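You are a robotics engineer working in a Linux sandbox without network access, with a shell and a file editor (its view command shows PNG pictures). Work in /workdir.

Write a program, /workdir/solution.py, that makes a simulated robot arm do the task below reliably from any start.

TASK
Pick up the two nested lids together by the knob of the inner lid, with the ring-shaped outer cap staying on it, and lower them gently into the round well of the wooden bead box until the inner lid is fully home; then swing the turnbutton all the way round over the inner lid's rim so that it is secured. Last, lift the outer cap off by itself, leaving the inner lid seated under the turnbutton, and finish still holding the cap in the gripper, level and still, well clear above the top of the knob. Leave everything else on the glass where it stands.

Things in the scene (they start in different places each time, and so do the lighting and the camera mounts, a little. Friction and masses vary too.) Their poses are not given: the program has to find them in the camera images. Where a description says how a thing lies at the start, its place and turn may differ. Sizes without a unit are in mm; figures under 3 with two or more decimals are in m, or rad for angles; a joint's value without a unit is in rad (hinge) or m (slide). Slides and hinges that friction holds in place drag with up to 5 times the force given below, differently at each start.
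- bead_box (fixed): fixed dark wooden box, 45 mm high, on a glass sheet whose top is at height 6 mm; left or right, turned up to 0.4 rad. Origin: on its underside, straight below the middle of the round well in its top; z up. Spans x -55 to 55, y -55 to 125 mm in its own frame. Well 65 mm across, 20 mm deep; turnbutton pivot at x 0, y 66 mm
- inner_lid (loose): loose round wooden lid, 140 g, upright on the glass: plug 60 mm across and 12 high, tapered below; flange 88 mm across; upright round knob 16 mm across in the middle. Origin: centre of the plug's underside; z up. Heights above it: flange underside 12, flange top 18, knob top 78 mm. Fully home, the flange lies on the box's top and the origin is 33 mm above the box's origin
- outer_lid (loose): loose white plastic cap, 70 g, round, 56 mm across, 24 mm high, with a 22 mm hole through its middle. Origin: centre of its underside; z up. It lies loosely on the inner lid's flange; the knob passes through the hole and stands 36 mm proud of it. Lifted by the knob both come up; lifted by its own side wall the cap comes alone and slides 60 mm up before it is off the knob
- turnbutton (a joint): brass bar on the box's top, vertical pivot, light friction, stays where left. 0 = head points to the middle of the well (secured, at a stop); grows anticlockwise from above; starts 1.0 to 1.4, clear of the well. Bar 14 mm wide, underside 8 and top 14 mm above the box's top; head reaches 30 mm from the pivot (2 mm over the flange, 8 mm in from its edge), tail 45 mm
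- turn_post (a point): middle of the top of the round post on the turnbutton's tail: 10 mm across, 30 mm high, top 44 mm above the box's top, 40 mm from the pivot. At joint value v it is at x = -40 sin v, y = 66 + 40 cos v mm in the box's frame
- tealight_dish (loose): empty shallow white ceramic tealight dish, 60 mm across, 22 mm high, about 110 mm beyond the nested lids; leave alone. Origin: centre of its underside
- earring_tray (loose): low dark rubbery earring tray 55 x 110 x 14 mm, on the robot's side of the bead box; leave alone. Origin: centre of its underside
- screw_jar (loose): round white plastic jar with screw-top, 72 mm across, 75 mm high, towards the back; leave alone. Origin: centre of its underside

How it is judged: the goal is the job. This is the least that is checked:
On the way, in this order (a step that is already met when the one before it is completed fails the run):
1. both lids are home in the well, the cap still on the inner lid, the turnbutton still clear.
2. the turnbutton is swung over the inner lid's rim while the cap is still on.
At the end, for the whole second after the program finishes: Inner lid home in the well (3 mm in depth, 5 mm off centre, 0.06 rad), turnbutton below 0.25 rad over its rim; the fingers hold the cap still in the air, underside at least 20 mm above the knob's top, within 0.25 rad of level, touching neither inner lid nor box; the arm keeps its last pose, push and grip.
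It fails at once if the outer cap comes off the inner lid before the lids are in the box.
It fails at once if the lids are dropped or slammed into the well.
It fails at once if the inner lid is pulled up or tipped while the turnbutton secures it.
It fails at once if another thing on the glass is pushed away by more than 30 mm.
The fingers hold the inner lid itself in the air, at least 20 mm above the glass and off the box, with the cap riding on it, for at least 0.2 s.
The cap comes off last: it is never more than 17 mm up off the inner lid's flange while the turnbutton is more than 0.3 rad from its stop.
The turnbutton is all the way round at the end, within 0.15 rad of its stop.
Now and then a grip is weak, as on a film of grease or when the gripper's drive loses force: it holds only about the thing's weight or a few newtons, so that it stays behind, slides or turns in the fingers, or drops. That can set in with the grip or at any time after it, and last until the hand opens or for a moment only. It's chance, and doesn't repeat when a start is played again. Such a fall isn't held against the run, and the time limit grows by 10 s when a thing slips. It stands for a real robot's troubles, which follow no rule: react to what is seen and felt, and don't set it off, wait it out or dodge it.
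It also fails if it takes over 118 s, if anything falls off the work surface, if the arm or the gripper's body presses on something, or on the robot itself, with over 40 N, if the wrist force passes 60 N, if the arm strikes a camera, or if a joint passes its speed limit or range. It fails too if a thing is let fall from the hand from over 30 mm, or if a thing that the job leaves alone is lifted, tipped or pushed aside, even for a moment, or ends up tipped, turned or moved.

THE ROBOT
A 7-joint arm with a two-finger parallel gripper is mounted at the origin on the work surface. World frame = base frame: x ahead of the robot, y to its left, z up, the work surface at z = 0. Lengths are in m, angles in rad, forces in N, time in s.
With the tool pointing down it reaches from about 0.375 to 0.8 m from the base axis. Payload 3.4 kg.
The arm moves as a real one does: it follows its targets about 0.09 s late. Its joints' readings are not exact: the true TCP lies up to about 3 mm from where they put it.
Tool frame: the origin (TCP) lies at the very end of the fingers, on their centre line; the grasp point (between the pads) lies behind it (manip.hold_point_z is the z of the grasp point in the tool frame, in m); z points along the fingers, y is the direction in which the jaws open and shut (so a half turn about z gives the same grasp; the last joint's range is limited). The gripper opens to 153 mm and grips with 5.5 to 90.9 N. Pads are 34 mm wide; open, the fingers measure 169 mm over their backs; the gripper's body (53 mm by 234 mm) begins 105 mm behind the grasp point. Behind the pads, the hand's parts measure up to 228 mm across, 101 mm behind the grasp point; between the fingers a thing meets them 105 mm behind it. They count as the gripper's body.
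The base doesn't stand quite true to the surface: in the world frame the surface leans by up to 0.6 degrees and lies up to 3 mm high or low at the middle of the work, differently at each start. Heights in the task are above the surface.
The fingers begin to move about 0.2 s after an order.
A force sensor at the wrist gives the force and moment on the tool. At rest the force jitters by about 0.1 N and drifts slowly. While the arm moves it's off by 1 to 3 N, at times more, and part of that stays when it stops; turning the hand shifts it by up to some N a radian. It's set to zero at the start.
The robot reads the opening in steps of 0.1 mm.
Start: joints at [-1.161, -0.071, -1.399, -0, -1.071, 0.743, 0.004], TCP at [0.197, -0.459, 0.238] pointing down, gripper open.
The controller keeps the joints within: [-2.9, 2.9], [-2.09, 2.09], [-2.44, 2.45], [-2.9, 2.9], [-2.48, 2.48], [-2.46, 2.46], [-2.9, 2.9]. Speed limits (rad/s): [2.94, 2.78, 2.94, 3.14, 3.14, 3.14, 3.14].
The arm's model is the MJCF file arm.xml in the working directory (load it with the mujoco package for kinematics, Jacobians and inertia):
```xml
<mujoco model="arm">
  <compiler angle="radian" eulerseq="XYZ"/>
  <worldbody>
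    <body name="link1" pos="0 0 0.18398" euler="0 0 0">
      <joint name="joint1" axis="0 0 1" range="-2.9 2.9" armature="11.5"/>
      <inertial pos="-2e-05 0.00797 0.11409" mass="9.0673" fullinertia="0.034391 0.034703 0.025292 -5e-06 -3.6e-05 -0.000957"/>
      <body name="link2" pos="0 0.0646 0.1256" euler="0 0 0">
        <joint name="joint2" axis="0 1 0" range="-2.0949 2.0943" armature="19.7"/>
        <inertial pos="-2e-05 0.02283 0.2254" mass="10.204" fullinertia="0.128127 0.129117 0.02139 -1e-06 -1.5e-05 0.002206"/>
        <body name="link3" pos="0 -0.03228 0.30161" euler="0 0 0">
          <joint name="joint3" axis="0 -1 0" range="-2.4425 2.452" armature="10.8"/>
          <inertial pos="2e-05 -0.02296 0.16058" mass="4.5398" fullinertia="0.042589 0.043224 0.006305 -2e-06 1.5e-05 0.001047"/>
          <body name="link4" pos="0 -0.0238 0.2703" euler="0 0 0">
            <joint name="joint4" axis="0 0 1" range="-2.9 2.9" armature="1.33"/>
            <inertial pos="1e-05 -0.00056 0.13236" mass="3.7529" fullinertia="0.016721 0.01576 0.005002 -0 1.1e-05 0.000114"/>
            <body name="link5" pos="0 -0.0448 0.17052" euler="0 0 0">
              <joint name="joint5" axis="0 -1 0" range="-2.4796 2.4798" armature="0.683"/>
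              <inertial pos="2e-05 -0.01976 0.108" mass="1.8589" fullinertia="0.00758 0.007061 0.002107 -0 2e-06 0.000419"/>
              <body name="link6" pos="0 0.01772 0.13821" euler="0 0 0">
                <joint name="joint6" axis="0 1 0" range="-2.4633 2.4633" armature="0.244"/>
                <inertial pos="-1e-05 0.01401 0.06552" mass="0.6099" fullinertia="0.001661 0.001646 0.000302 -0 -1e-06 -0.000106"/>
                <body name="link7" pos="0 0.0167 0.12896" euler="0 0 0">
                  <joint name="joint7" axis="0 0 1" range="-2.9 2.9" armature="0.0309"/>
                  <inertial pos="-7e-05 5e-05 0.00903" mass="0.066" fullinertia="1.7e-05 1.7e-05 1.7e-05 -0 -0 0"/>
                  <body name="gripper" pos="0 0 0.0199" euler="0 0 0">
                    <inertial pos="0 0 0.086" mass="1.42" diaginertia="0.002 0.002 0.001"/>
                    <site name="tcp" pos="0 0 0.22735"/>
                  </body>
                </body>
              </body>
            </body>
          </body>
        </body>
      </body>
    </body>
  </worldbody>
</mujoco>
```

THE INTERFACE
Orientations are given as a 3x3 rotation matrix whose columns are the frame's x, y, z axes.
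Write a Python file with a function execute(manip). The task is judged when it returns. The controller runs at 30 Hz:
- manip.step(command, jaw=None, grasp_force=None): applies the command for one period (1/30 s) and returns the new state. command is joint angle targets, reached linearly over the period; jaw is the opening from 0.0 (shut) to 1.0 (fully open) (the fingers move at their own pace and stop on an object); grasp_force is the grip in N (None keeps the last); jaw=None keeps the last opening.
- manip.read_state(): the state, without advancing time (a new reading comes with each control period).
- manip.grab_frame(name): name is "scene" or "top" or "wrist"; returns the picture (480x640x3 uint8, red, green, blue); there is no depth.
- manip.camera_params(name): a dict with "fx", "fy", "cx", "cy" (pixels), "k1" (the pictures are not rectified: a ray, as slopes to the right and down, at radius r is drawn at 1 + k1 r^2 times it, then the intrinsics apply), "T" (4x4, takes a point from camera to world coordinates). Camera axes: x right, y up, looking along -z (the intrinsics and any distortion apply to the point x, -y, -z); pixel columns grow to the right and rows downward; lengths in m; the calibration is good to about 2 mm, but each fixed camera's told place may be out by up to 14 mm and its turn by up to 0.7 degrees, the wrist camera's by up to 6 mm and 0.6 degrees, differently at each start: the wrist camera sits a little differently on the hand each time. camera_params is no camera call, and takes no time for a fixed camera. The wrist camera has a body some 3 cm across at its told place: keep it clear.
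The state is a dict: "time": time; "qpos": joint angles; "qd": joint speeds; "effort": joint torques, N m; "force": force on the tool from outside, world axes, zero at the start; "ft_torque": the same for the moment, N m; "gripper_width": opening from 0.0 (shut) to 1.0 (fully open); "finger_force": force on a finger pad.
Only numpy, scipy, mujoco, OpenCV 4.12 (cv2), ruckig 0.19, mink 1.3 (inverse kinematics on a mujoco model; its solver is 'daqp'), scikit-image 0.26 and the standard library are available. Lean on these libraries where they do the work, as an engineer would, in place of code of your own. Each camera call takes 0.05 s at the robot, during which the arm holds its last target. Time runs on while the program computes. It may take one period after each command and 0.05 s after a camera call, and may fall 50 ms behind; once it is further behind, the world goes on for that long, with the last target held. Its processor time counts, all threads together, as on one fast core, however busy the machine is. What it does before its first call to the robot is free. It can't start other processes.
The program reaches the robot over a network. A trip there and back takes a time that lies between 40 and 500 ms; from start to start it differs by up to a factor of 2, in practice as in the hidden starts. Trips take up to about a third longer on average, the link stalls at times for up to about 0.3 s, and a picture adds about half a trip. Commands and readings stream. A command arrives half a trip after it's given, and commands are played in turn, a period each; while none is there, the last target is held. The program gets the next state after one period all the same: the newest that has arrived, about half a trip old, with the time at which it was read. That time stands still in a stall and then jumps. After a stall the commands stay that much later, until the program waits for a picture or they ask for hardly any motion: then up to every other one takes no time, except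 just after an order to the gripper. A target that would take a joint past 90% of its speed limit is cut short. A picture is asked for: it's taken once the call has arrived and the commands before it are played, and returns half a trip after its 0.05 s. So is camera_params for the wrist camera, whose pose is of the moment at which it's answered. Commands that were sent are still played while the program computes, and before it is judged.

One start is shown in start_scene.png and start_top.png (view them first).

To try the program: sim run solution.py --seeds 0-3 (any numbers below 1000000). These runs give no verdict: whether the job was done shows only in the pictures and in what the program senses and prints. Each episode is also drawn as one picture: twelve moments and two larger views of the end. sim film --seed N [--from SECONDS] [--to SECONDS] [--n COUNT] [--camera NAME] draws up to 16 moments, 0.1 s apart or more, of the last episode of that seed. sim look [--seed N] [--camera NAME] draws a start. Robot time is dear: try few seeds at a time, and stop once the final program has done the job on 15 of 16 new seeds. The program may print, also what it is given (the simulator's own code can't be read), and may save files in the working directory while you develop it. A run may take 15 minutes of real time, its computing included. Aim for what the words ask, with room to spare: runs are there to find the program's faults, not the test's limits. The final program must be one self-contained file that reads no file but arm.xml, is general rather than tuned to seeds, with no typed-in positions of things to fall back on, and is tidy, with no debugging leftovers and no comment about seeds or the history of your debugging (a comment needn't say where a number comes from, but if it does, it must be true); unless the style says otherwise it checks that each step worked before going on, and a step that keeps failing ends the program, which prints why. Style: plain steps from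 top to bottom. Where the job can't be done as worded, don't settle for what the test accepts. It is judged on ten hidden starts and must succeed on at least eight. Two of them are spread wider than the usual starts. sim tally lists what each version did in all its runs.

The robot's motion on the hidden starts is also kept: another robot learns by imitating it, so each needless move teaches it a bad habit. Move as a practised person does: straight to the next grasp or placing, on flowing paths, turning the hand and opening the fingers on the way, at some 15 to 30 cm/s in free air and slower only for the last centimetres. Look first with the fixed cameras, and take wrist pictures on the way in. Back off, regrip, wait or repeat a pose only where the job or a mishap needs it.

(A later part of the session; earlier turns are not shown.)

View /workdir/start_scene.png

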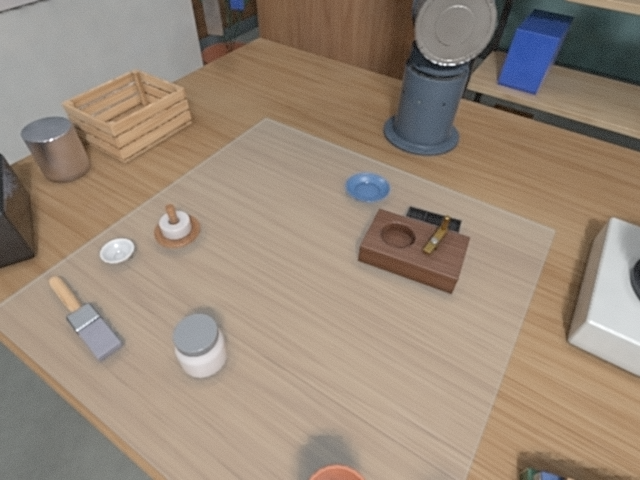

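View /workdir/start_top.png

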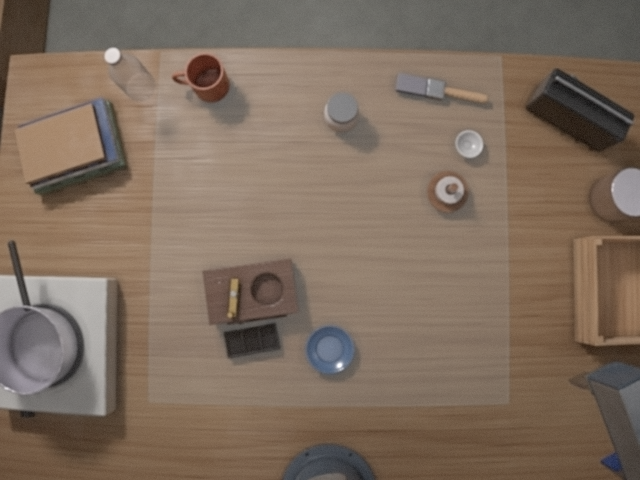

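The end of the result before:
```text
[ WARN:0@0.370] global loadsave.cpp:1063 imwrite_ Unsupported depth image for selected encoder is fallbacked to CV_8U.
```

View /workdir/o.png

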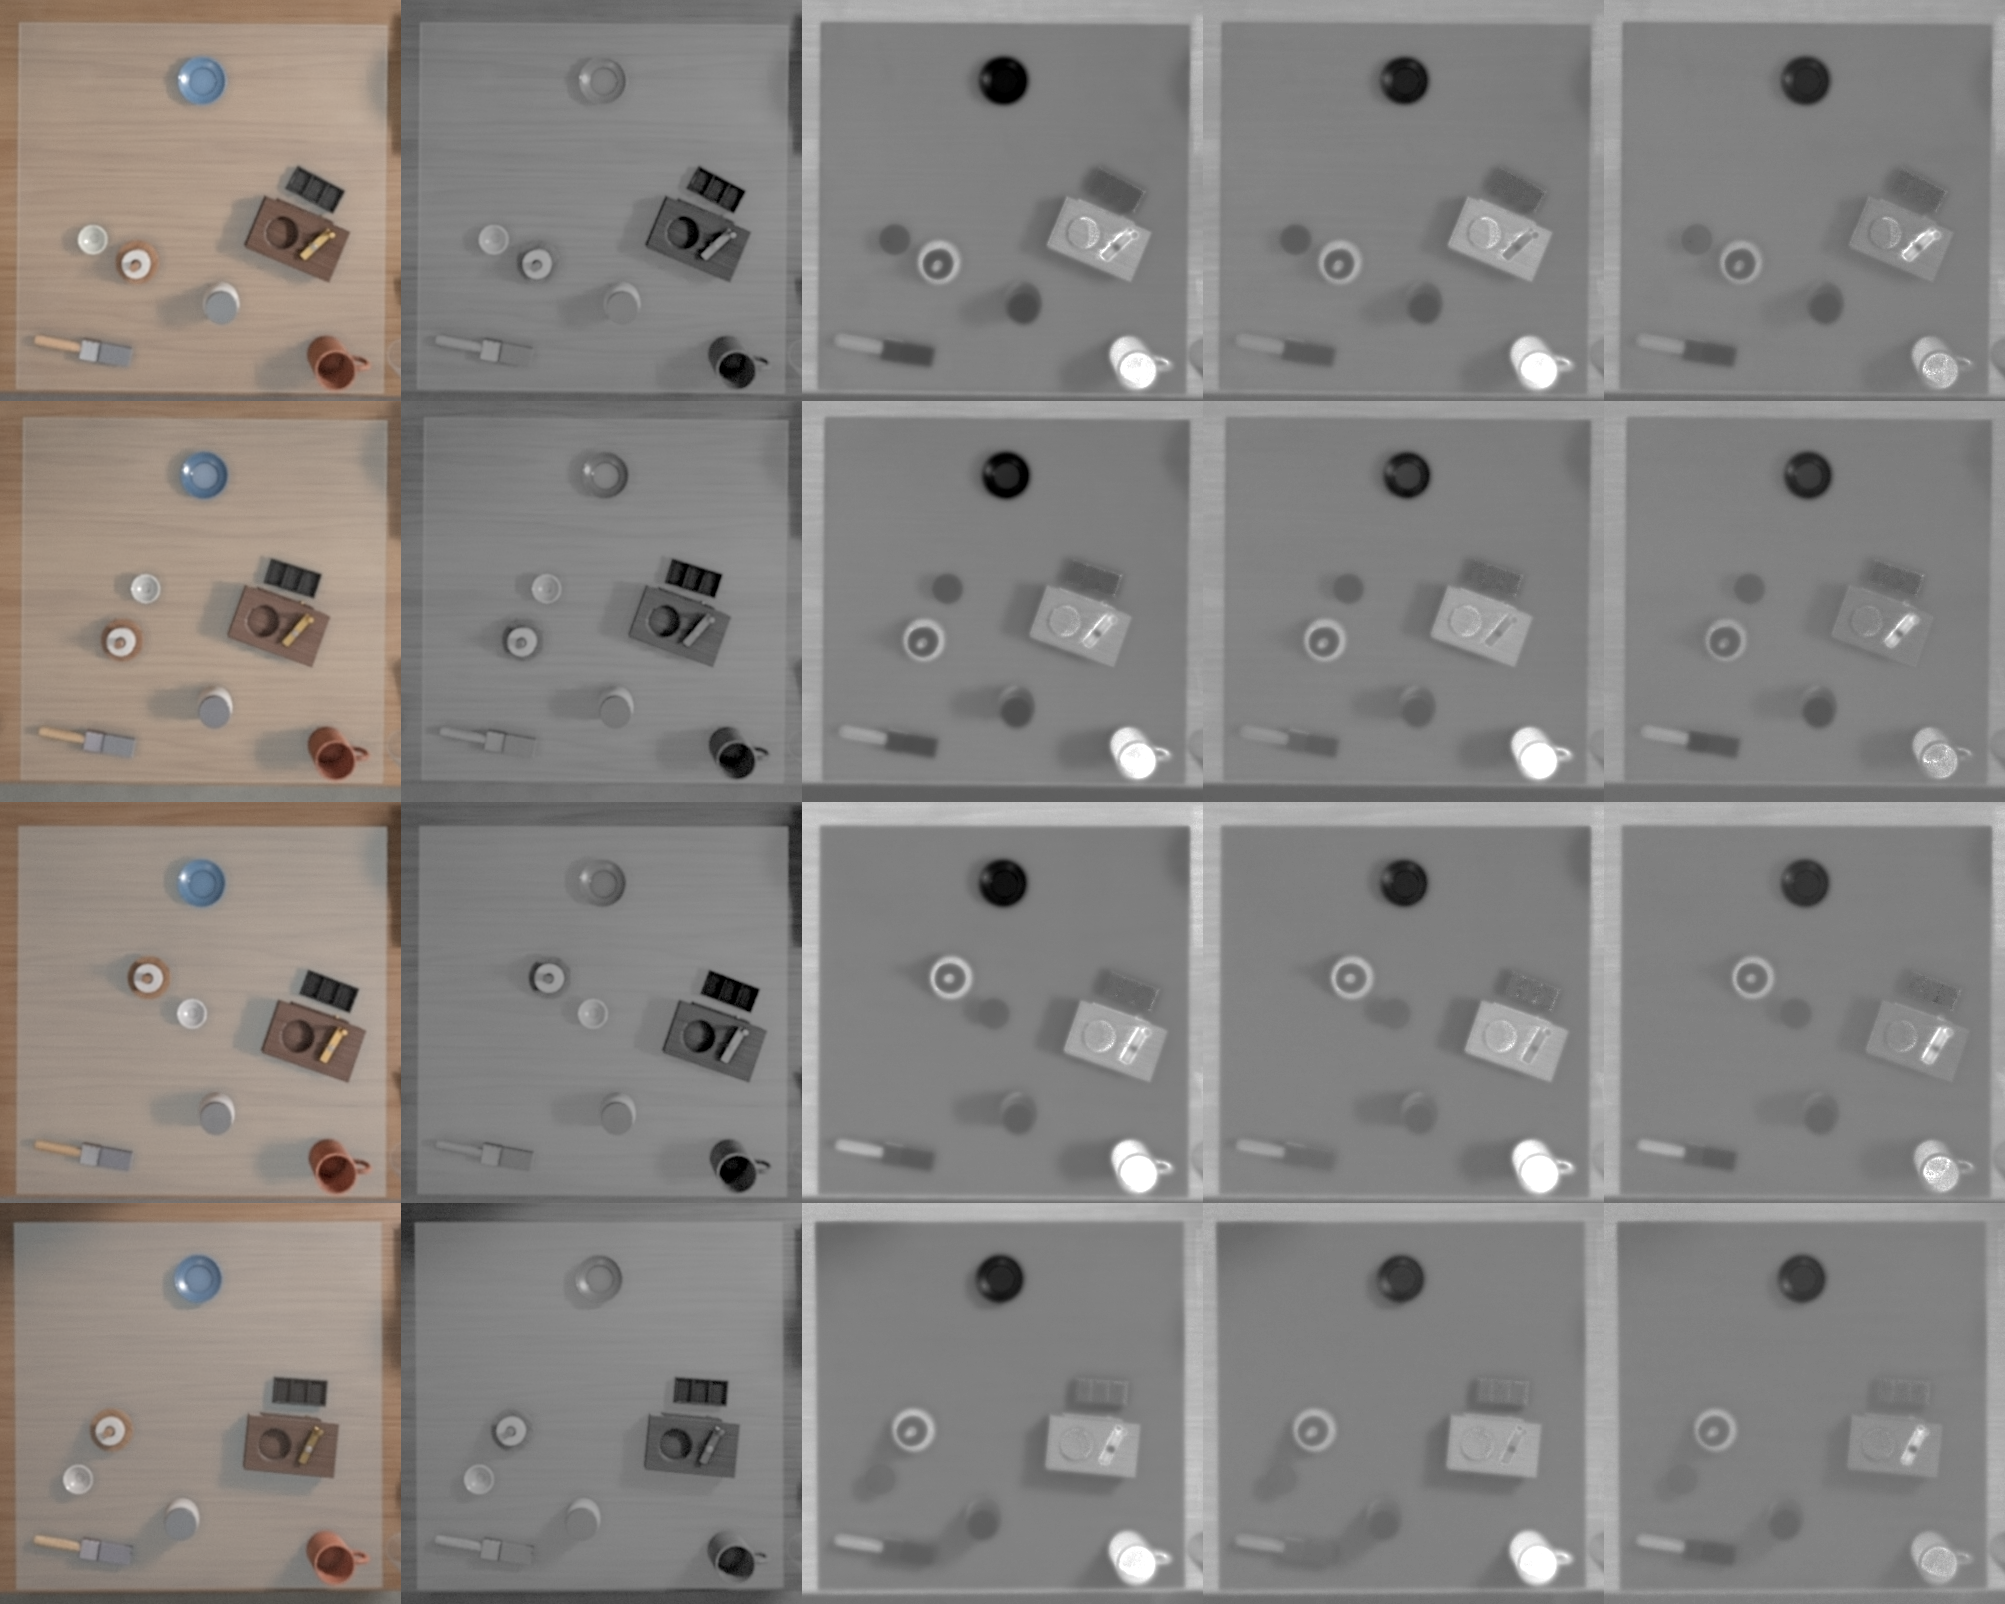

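```bash
cd /workdir; cat > base.py <<'E'
import cv2
import mink
import mujoco
import numpy as np
from ruckig import InputParameter, Ruckig, Trajectory
from scipy.spatial.transform import Rotation
DT=1/30
def tool_rotation(a):
    c,s=np.cos(a),np.sin(a)
    return np.array([[-s,c,0],[c,s,0],[0,0,-1.]])
class Arm:
    def __init__(self,manip):
        self.manip=manip
        self.ik=mink.Configuration(self.model)
        self.state=manip.read_state()
        self.ik.update(self.state['qpos'])
        self.task=mink.FrameTask('tcp','site',1.0,0.5)
        self.posture=mink.PostureTask(self.model,cost=np.array([0,1,1,1,1,1,0])*1e-3)
        self.posture.set_target(self.state['qpos'])
        T=self.fk(self.state['qpos'])
        self.pose=np.r_[T[:3,3],np.arctan2(T[1,1],T[0,1])]
        self.log=[]
    model=mujoco.MjModel.from_xml_path('arm.xml')
    data=mujoco.MjData(model)
    def fk(self,q):
        self.data.qpos[:]=q; mujoco.mj_kinematics(self.model,self.data)
        T=np.eye(4);T[:3,:3]=self.data.site_xmat[0].reshape(3,3);T[:3,3]=self.data.site_xpos[0]
        return T
    def step(self,pose,jaw=None,force=None):
        self.pose=np.array(pose)
        self.task.set_target(mink.SE3.from_rotation_and_translation(mink.SO3.from_matrix(tool_rotation(pose[3])),self.pose[:3]))
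        for _ in range(2):
            self.ik.integrate_inplace(mink.solve_ik(self.ik,[self.task,self.posture],1.0,'daqp',damping=1e-4),1.0)
        self.state=self.manip.step(self.ik.q,None if jaw is None else jaw/.153,force)
        s=self.state
        self.log.append(np.r_[s['time'],self.pose,self.fk(s['qpos'])[:3,3],s['force'],s['gripper_width']*153,s['finger_force'],s['qpos']])
    def move(self,*legs,jaw=None):
        start=self.pose; parts=[]; t0=0; prev=start
        for goal,speed,blend in legs:
            d=np.array(goal)-prev; prev=np.array(goal)
            L=max(np.linalg.norm(d[:3]),abs(d[3])*.18,1e-5)
            i=InputParameter(1);i.target_position=[L];i.max_velocity=[speed];i.max_acceleration=[.9];i.max_jerk=[6]
            tr=Trajectory(1);Ruckig(1).calculate(i,tr)
            s=np.array([tr.at_time(t)[0][0] for t in np.arange(DT,tr.duration+DT,DT)])
            parts.append((t0,np.diff(s,prepend=0)[:,None]/L*d))
            t0+=int(np.searchsorted(s,L-blend-1e-9))+1
        V=np.zeros((max(t+len(v) for t,v in parts),4))
        for t,v in parts: V[t:t+len(v)]+=v
        for p in start+np.cumsum(V,0): self.step(p,jaw)
    def hold(self,t,jaw=None,force=None):
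        for _ in range(round(t/DT)): self.step(self.pose,jaw,force)
def project(p,P):
    c=(P-p['T'][:3,3])@p['T'][:3,:3]
    x,y=c[...,0]/-c[...,2],c[...,1]/c[...,2]
    k=1+p['k1']*(x*x+y*y)
    return np.stack([p['fx']*k*x+p['cx'],p['fy']*k*y+p['cy']],-1)
def plan(im,p,c,half,z,res):
    g=np.arange(-half,half+res/2,res)
    X,Y=np.meshgrid(c[0]+g,c[1]+g,indexing='ij')
    P=np.stack([X,Y,X*0+z],-1)
    return cv2.remap(im,project(p,P).astype(np.float32),None,cv2.INTER_LINEAR,borderMode=cv2.BORDER_REPLICATE),P
def coarse(im,p):
    L=np.log(im.astype(np.float32)+4); red=L[...,0]-L[...,1]
    res=.002
    a,P=plan(red,p,(.55,0),.46,.035,res)
    g=np.arange(-27,28)*res; r=np.hypot(*np.meshgrid(g,g))
    t=np.select([r<.008,r<.028,r<.044],[.5,-.6,1],0).astype(np.float32)
    s=cv2.matchTemplate(a,t,cv2.TM_CCOEFF_NORMED); i,j=np.unravel_index(s.argmax(),s.shape)
    lid=P[i+27,j+27]; ls=s.max()
    res=.003
    a,P=plan(red-.2*L[...,1],p,(.55,0),.5,.051,res)
    g=np.arange(-40,41)*res;X,Y=np.meshgrid(g,g,indexing='ij');best=(-1,)
    for yaw in np.arange(-.7,.71,.05):
        x,y=X*np.cos(yaw)+Y*np.sin(yaw),-X*np.sin(yaw)+Y*np.cos(yaw)
        t=((abs(x)<.055)&(abs(y)<.09)).astype(np.float32)
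        s=cv2.matchTemplate(a,t,cv2.TM_CCOEFF_NORMED); i,j=np.unravel_index(s.argmax(),s.shape)
        if s.max()>best[0]: best=(s.max(),P[i+40,j+40]-.035*np.array([-np.sin(yaw),np.cos(yaw),0]),yaw)
    return ls,lid,best
E
cat > t.py <<'E'
from base import *
import pickle,glob,time
np.set_printoptions(precision=4,suppress=True,linewidth=150)
for f in sorted(glob.glob('data/p_*')):
    d=pickle.load(open(f,'rb'));t=time.process_time();print(coarse(d['top'],d['top_p']),time.process_time()-t)
E
python t.py
(cat base.py; cat <<'E'
import pickle,time
def execute(manip):
    arm=Arm(manip); shots=[]
    wp=manip.camera_params('wrist'); X=np.linalg.inv(arm.fk(manip.read_state()['qpos']))@wp['T']
    top=manip.grab_frame('top');tp=manip.camera_params('top')
    ls,lid,(bs,box,yaw)=coarse(top,tp)
    def shot():
        arm.hold(.1)
        im=manip.grab_frame('wrist'); s=manip.read_state()
        shots.append((im,dict(wp,T=arm.fk(arm.ik.q)@X),arm.pose.copy(),s))
        print(s['time'],(arm.fk(s['qpos'])[:3,3]-arm.pose[:3])*1000)
        arm.hold(.6);print(' ',(arm.fk(arm.state['qpos'])[:3,3]-arm.pose[:3])*1000,arm.state['force'],arm.state['qpos'].round(2))
    th=yaw+1.2
    arm.move(([lid[0],lid[1],.125,th],.28,0),jaw=.06);shot()
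    arm.move(([box[0],box[1],.135,th],.28,0));shot()
    c,s=np.cos(yaw),np.sin(yaw)
    post=box[:2]+np.array([[c,-s],[s,c]])@[-.037,.08]
    arm.move(([*post,.125,th],.28,0),jaw=.035);shot()
    arm.move(([*box[:2],.135,yaw],.28,0),jaw=.08);shot()
    arm.hold(1.5,jaw=0,force=20);shot()
    pickle.dump((top,tp,shots,np.array(arm.log),lid,box,yaw),open('data/h_%d.pkl'%time.time_ns(),'wb'))
E
) > probe2.py; sim run probe2.py --seeds 0-2
```

```text
(np.float32(0.79192036), array([ 0.68 , -0.13 ,  0.035]), (np.float32(0.84739983), array([0.6124, 0.1608, 0.051 ]), np.float64(-0.3999999999999997))) 0.10771137799999986
(np.float32(0.85022867), array([0.544, 0.11 , 0.035]), (np.float32(0.76750124), array([ 0.569 , -0.1369,  0.051 ]), np.float64(0.350000000000001))) 0.091281218
(np.float32(0.80606157), array([ 0.632, -0.16 ,  0.035]), (np.float32(0.8381694), array([0.584 , 0.1241, 0.051 ]), np.float64(-0.34999999999999964))) 0.078559724
(np.float32(0.84595734), array([0.492, 0.012, 0.035]), (np.float32(0.86931103), array([ 0.6007, -0.262 ,  0.051 ]), np.float64(0.05000000000000071))) 0.09178611799999992
(np.float32(0.8017528), array([ 0.502, -0.106,  0.035]), (np.float32(0.79132164), array([0.614 , 0.1931, 0.051 ]), np.float64(-0.34999999999999964))) 0.10045002199999997
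(np.float32(0.7973002), array([0.616, 0.09 , 0.035]), (np.float32(0.809199), array([ 0.472 , -0.2523,  0.051 ]), np.float64(-0.1999999999999995))) 0.10367565899999986
(np.float32(0.75667655), array([ 0.606, -0.182,  0.035]), (np.float32(0.88200396), array([0.6315, 0.1462, 0.051 ]), np.float64(-0.09999999999999942))) 0.12125502899999985
(np.float32(0.7675762), array([0.634, 0.154, 0.035]), (np.float32(0.8406792), array([ 0.487 , -0.2613,  0.051 ]), np.float64(-0.1999999999999995))) 0.11952131500000007
(np.float32(0.7720205), array([ 0.53 , -0.24 ,  0.035]), (np.float32(0.84959483), array([0.426 , 0.1767, 0.051 ]), np.float64(0.20000000000000084))) 0.118848603
(np.float32(0.8271474), array([0.552, 0.192, 0.035]), (np.float32(0.8569473), array([ 0.633 , -0.2043,  0.051 ]), np.float64(0.20000000000000084))) 0.1026692180000004
(np.float32(0.75802606), array([ 0.526, -0.278,  0.035]), (np.float32(0.86719906), array([0.5977, 0.0966, 0.051 ]), np.float64(-0.2999999999999996))) 0.10658177600000007
(np.float32(0.7752401), array([ 0.556, -0.196,  0.035]), (np.float32(0.7453366), array([0.5854, 0.1548, 0.051 ]), np.float64(-0.3999999999999997))) 0.09742138799999989
seed 0: ran (17.49 s, 0.08 s of it while the program computed)
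  peaks (forces smoothed over 0.04 s; joint_speed as a share of its limit): {'wrist_N': 1.61, 'joint_speed': 0.44}
  printed:
    4.4583 [-0.6002204  -0.49209633  0.600128  ]
      [-0.12389334 -0.50574714  0.00755917] [-2.62041459  0.12457519 -0.21857793] [-0.19  0.51 -1.01 -0.   -0.77  0.85  0.58]
    7.5167 [ 0.20962324 -0.95711071 -0.09039776]
      [0.01312248 0.00755705 0.00285733] [-2.02387243  0.08498413 -0.19824693] [ 0.26  0.33 -1.2   0.   -0.86  0.75  1.03]
    9.6167 [ 0.18933638 -0.78504211  0.09996767]
      [ 0.01440141 -0.17636193  0.18476258] [-2.3850421  -0.29871079 -0.22698121] [ 0.39  0.41 -1.13 -0.   -0.82  0.78  1.16]
    12.3 [ 0.13563973  0.18683752 -0.0564745 ]
      [-0.0361722   0.13767109 -0.00487663] [ 3.82711441 -2.42811425 -0.05302628] [ 0.26  0.33 -1.2   0.   -0.86  0.75  2.23]
    15.2083 [-0.01361545  0.03522603  0.00724167]
      [-0.01076336  0.03781409  0.00109103] [ 3.74070825 -2.63545085  0.04286928] [ 0.26  0.33 -1.2   0.   -0.86  0.75  2.23]
seed 1: ran (16.36 s, 0.09 s of it while the program computed)
  peaks (forces smoothed over 0.04 s; joint_speed as a share of its limit): {'wrist_N': 2.28, 'joint_speed': 0.46}
  printed:
    4.1917 [-0.62002922 -0.68975952  0.26908681]
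      [ 0.09992739 -0.2865474   0.02414679] [ 1.53716721  4.15554362 -0.07657131] [ 0.2   0.11 -1.46 -0.   -0.94  0.63  0.22]
    6.8167 [-0.09542252  1.05281905 -0.20973835]
      [-0.05542054  0.20269014  0.04002715] [1.69857102 4.3168263  0.32927497] [-0.23  0.19 -1.35  0.   -0.92  0.68 -0.21]
    8.875 [ 0.97840828 -0.54979618  0.27457344]
      [-0.00413314 -0.30353746  0.00437653] [1.49169333 4.16307961 0.14429097] [-0.14 -0.01 -1.57 -0.   -1.    0.58 -0.12]
    11.3833 [-0.12106668  0.48253074 -0.11602019]
      [-0.01039683  0.09393888  0.10668218] [ 0.14657081 -0.24342636 -0.08624391] [-0.23  0.19 -1.35  0.   -0.92  0.68  0.99]
    14.1083 [-0.00605232 -0.02935082  0.0017452 ]
      [-0.01267606 -0.02651238 -0.00040499] [-0.13820184 -0.22362438 -0.0144904 ] [-0.23  0.19 -1.35 -0.   -0.92  0.68  0.99]
seed 2: ran (18.08 s, 0.11 s of it while the program computed)
  peaks (forces smoothed over 0.04 s; joint_speed as a share of its limit): {'wrist_N': 2.16, 'joint_speed': 0.44}
  printed:
    4.4 [-0.50300992 -0.75649991  0.1980281 ]
      [-0.06287505 -0.1583265   0.00100278] [ 0.35634086  0.41882621 -0.29635379] [-0.2  -0.01 -1.57 -0.   -1.    0.58  0.52]
    7.5417 [-0.6807876  -0.68282974 -0.24762275]
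      [-0.04269249 -0.16721641 -0.01686098] [ 0.46733477  0.58694352 -0.23903333] [ 0.31  0.36 -1.17  0.   -0.84  0.77  1.03]
    9.8833 [ 0.31380054 -0.79751067  0.16450451]
      [ 0.00380742 -0.0788863   0.16748225] [ 0.28708939  0.40114276 -0.26529432] [ 0.44  0.44 -1.09 -0.   -0.81  0.8   1.16]
    12.6833 [-0.08598786  0.22905916 -0.13253078]
      [-0.07521085  0.2405413  -0.00184775] [-1.02916898 -0.92127242 -0.18569167] [ 0.31  0.36 -1.16  0.   -0.84  0.77  2.23]
    15.6917 [-0.0612937  -0.02227364 -0.02049282]
      [-0.05797257 -0.05804955 -0.03139437] [-0.7803678  -0.57954748  0.13480341] [ 0.31  0.36 -1.16 -0.   -0.84  0.77  2.23]
seed 0 drawn, picture: /workdir/pics/film_15_0.png
seed 1 drawn, picture: /workdir/pics/film_15_1.png
seed 2 drawn, picture: /workdir/pics/film_15_2.png
3 run
```

```bash
cd /workdir; cat > t.py <<'E'
from base import *
import pickle,glob,time
D=[pickle.load(open(f,'rb')) for f in sorted(glob.glob('data/h_*'))]
cv2.imwrite('o.png',np.hstack([np.vstack([s[0] for s in d[2]]) for d in D])[...,::-1])
np.set_printoptions(precision=3,suppress=True,linewidth=200)
l=D[0][3];print(l[-70:-15:2,[0,11,12]].T)
E
python t.py
```

View /workdir/o.png

View /workdir/pics/film_15_0.png

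```text
[[11.883 11.983 12.033 12.067 12.133 12.233 12.292 12.35  12.417 12.483 12.558 12.625 12.7   12.767 12.842 12.908 12.967 13.033 13.092 13.158 13.233 13.3   13.375 13.442 13.467 13.533 14.142 14.208]
 [80.052 80.052 80.052 80.052 80.052 80.052 80.052 80.052 80.052 80.052 72.495 59.431 43.292 28.563 11.912  2.946  0.897  0.512  0.512  0.512  0.512  0.512  0.512  0.512  0.512  0.512  0.512  0.512]
 [ 0.     0.     0.     0.     0.     0.     0.     0.     0.     0.     0.     0.     0.     0.     0.     0.     0.     0.     0.     0.     0.     0.     0.     0.     0.     0.     0.     0.   ]]
```

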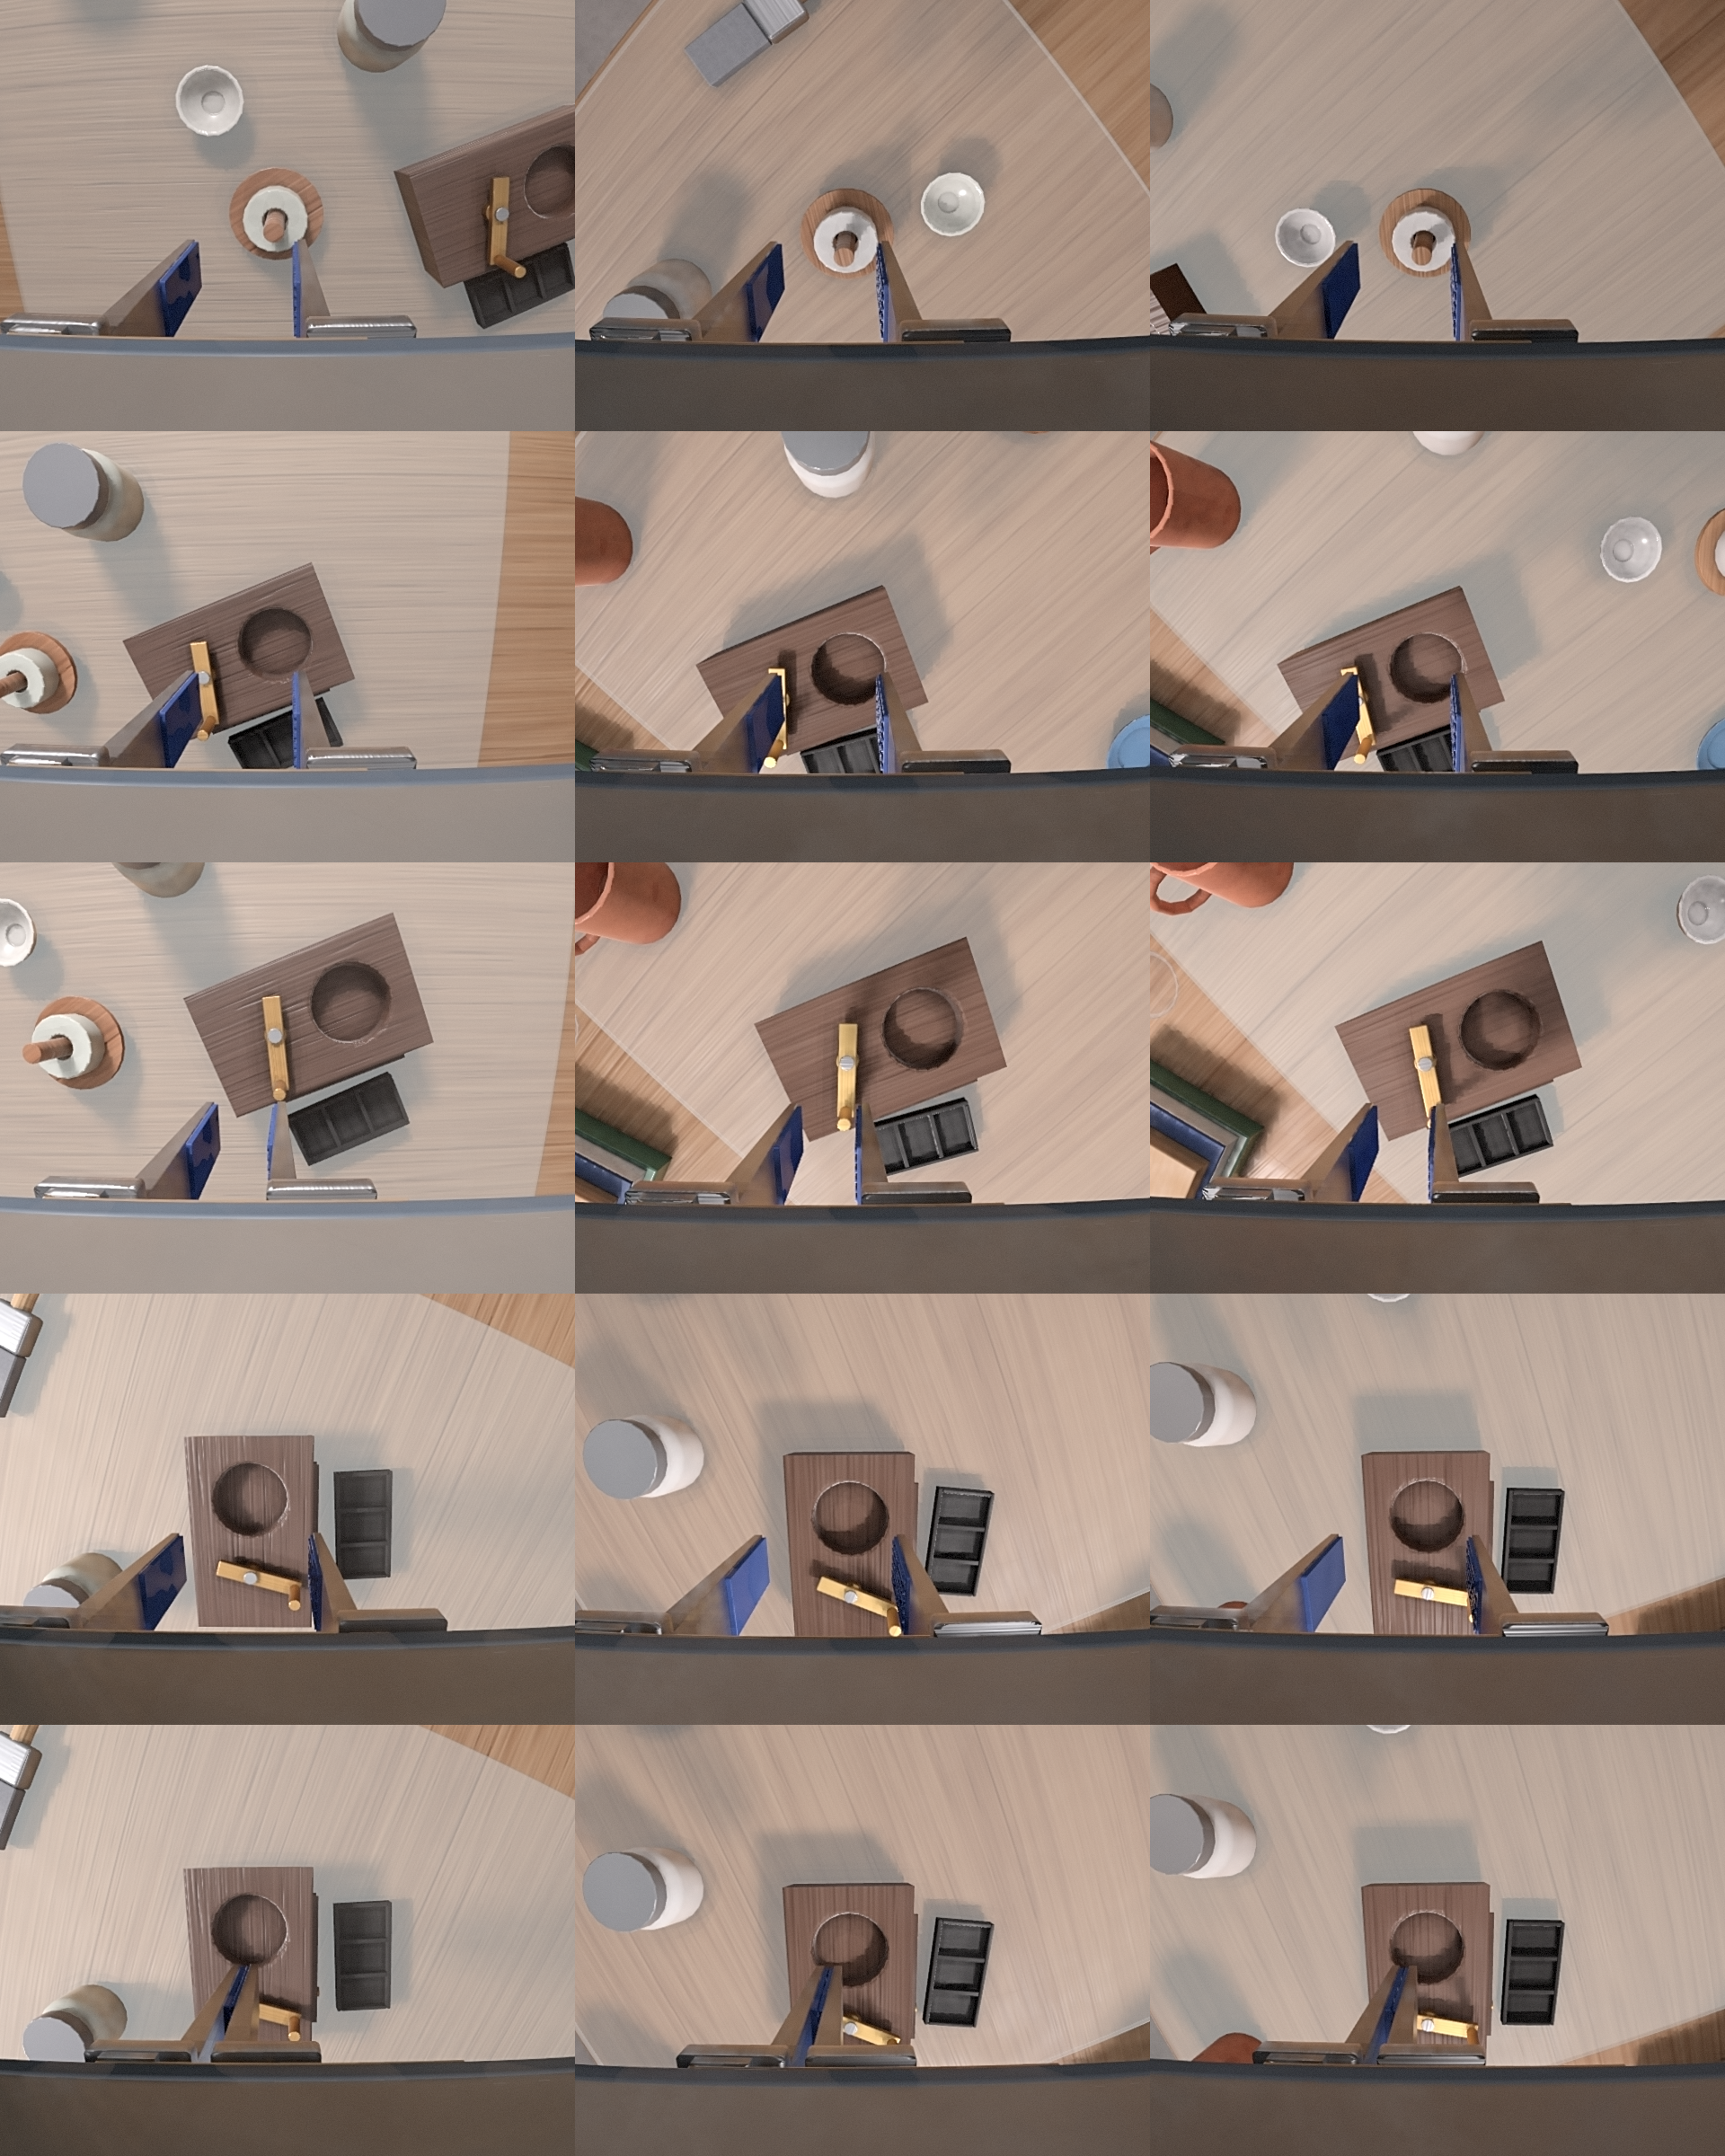

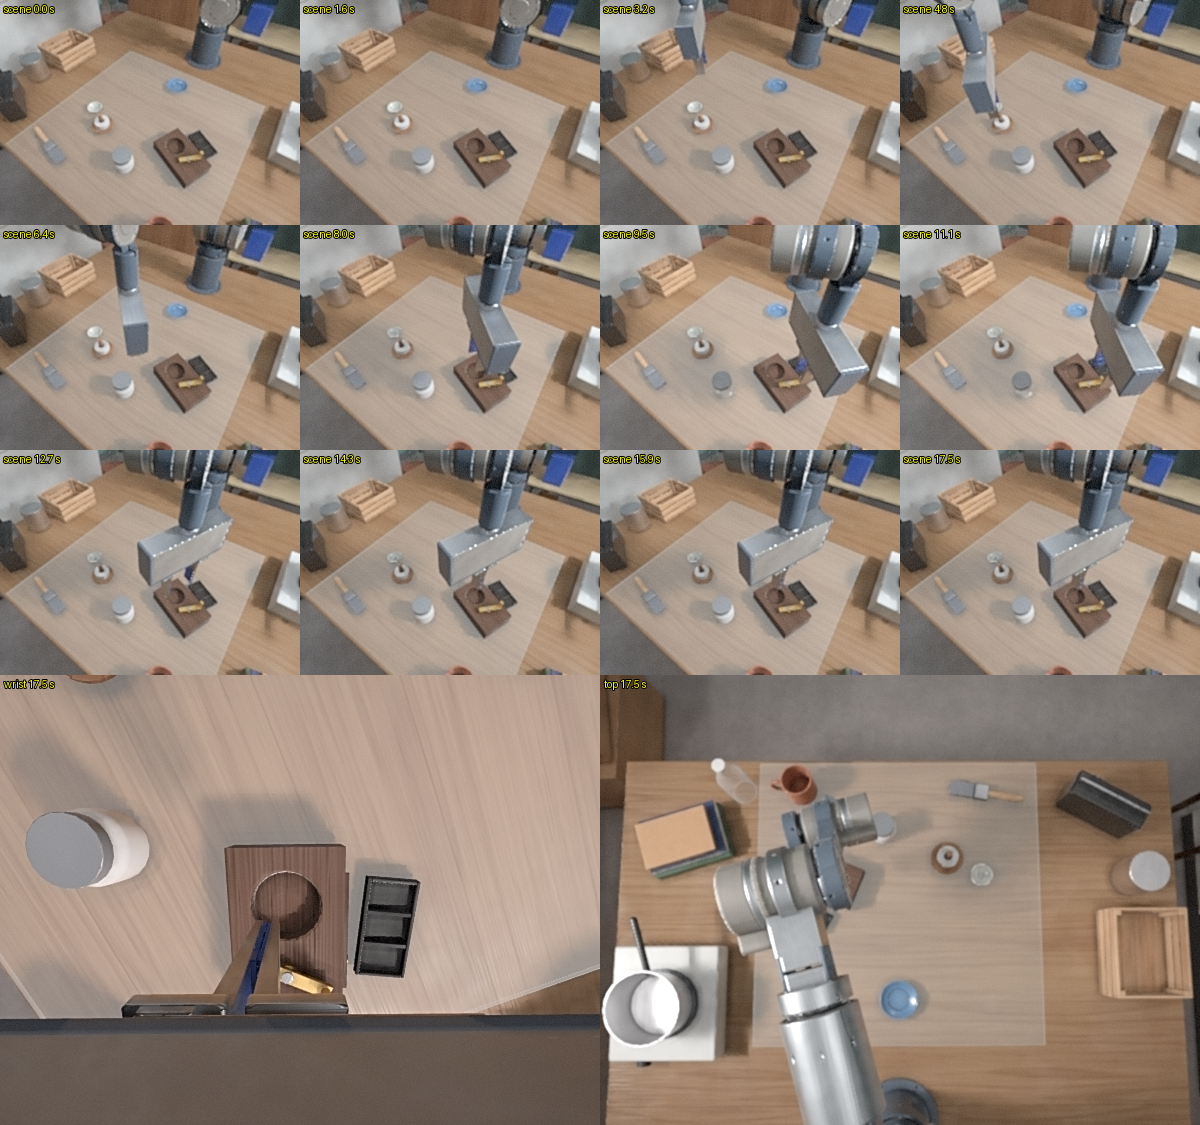

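```bash
cd /workdir; cat > t.py <<'E'
from base import *
import pickle,glob,time
D=[pickle.load(open(f,'rb')) for f in sorted(glob.glob('data/h_*'))]
z=lambda im,x,y,w,k:cv2.resize(im[y:y+w,x:x+w],None,fx=k,fy=k,interpolation=cv2.INTER_CUBIC)
r1=np.hstack([z(d[2][0][0],170,175,200,3) for d in D])
r2=np.hstack([z(d[2][2][0],190,40,300,2) for d in D])
r3=np.hstack([z(d[2][4][0],180,220,200,3) for d in D])
cv2.imwrite('o.png',np.vstack([r1,r2,r3])[...,::-1])
E
python t.py
```

View /workdir/o.png

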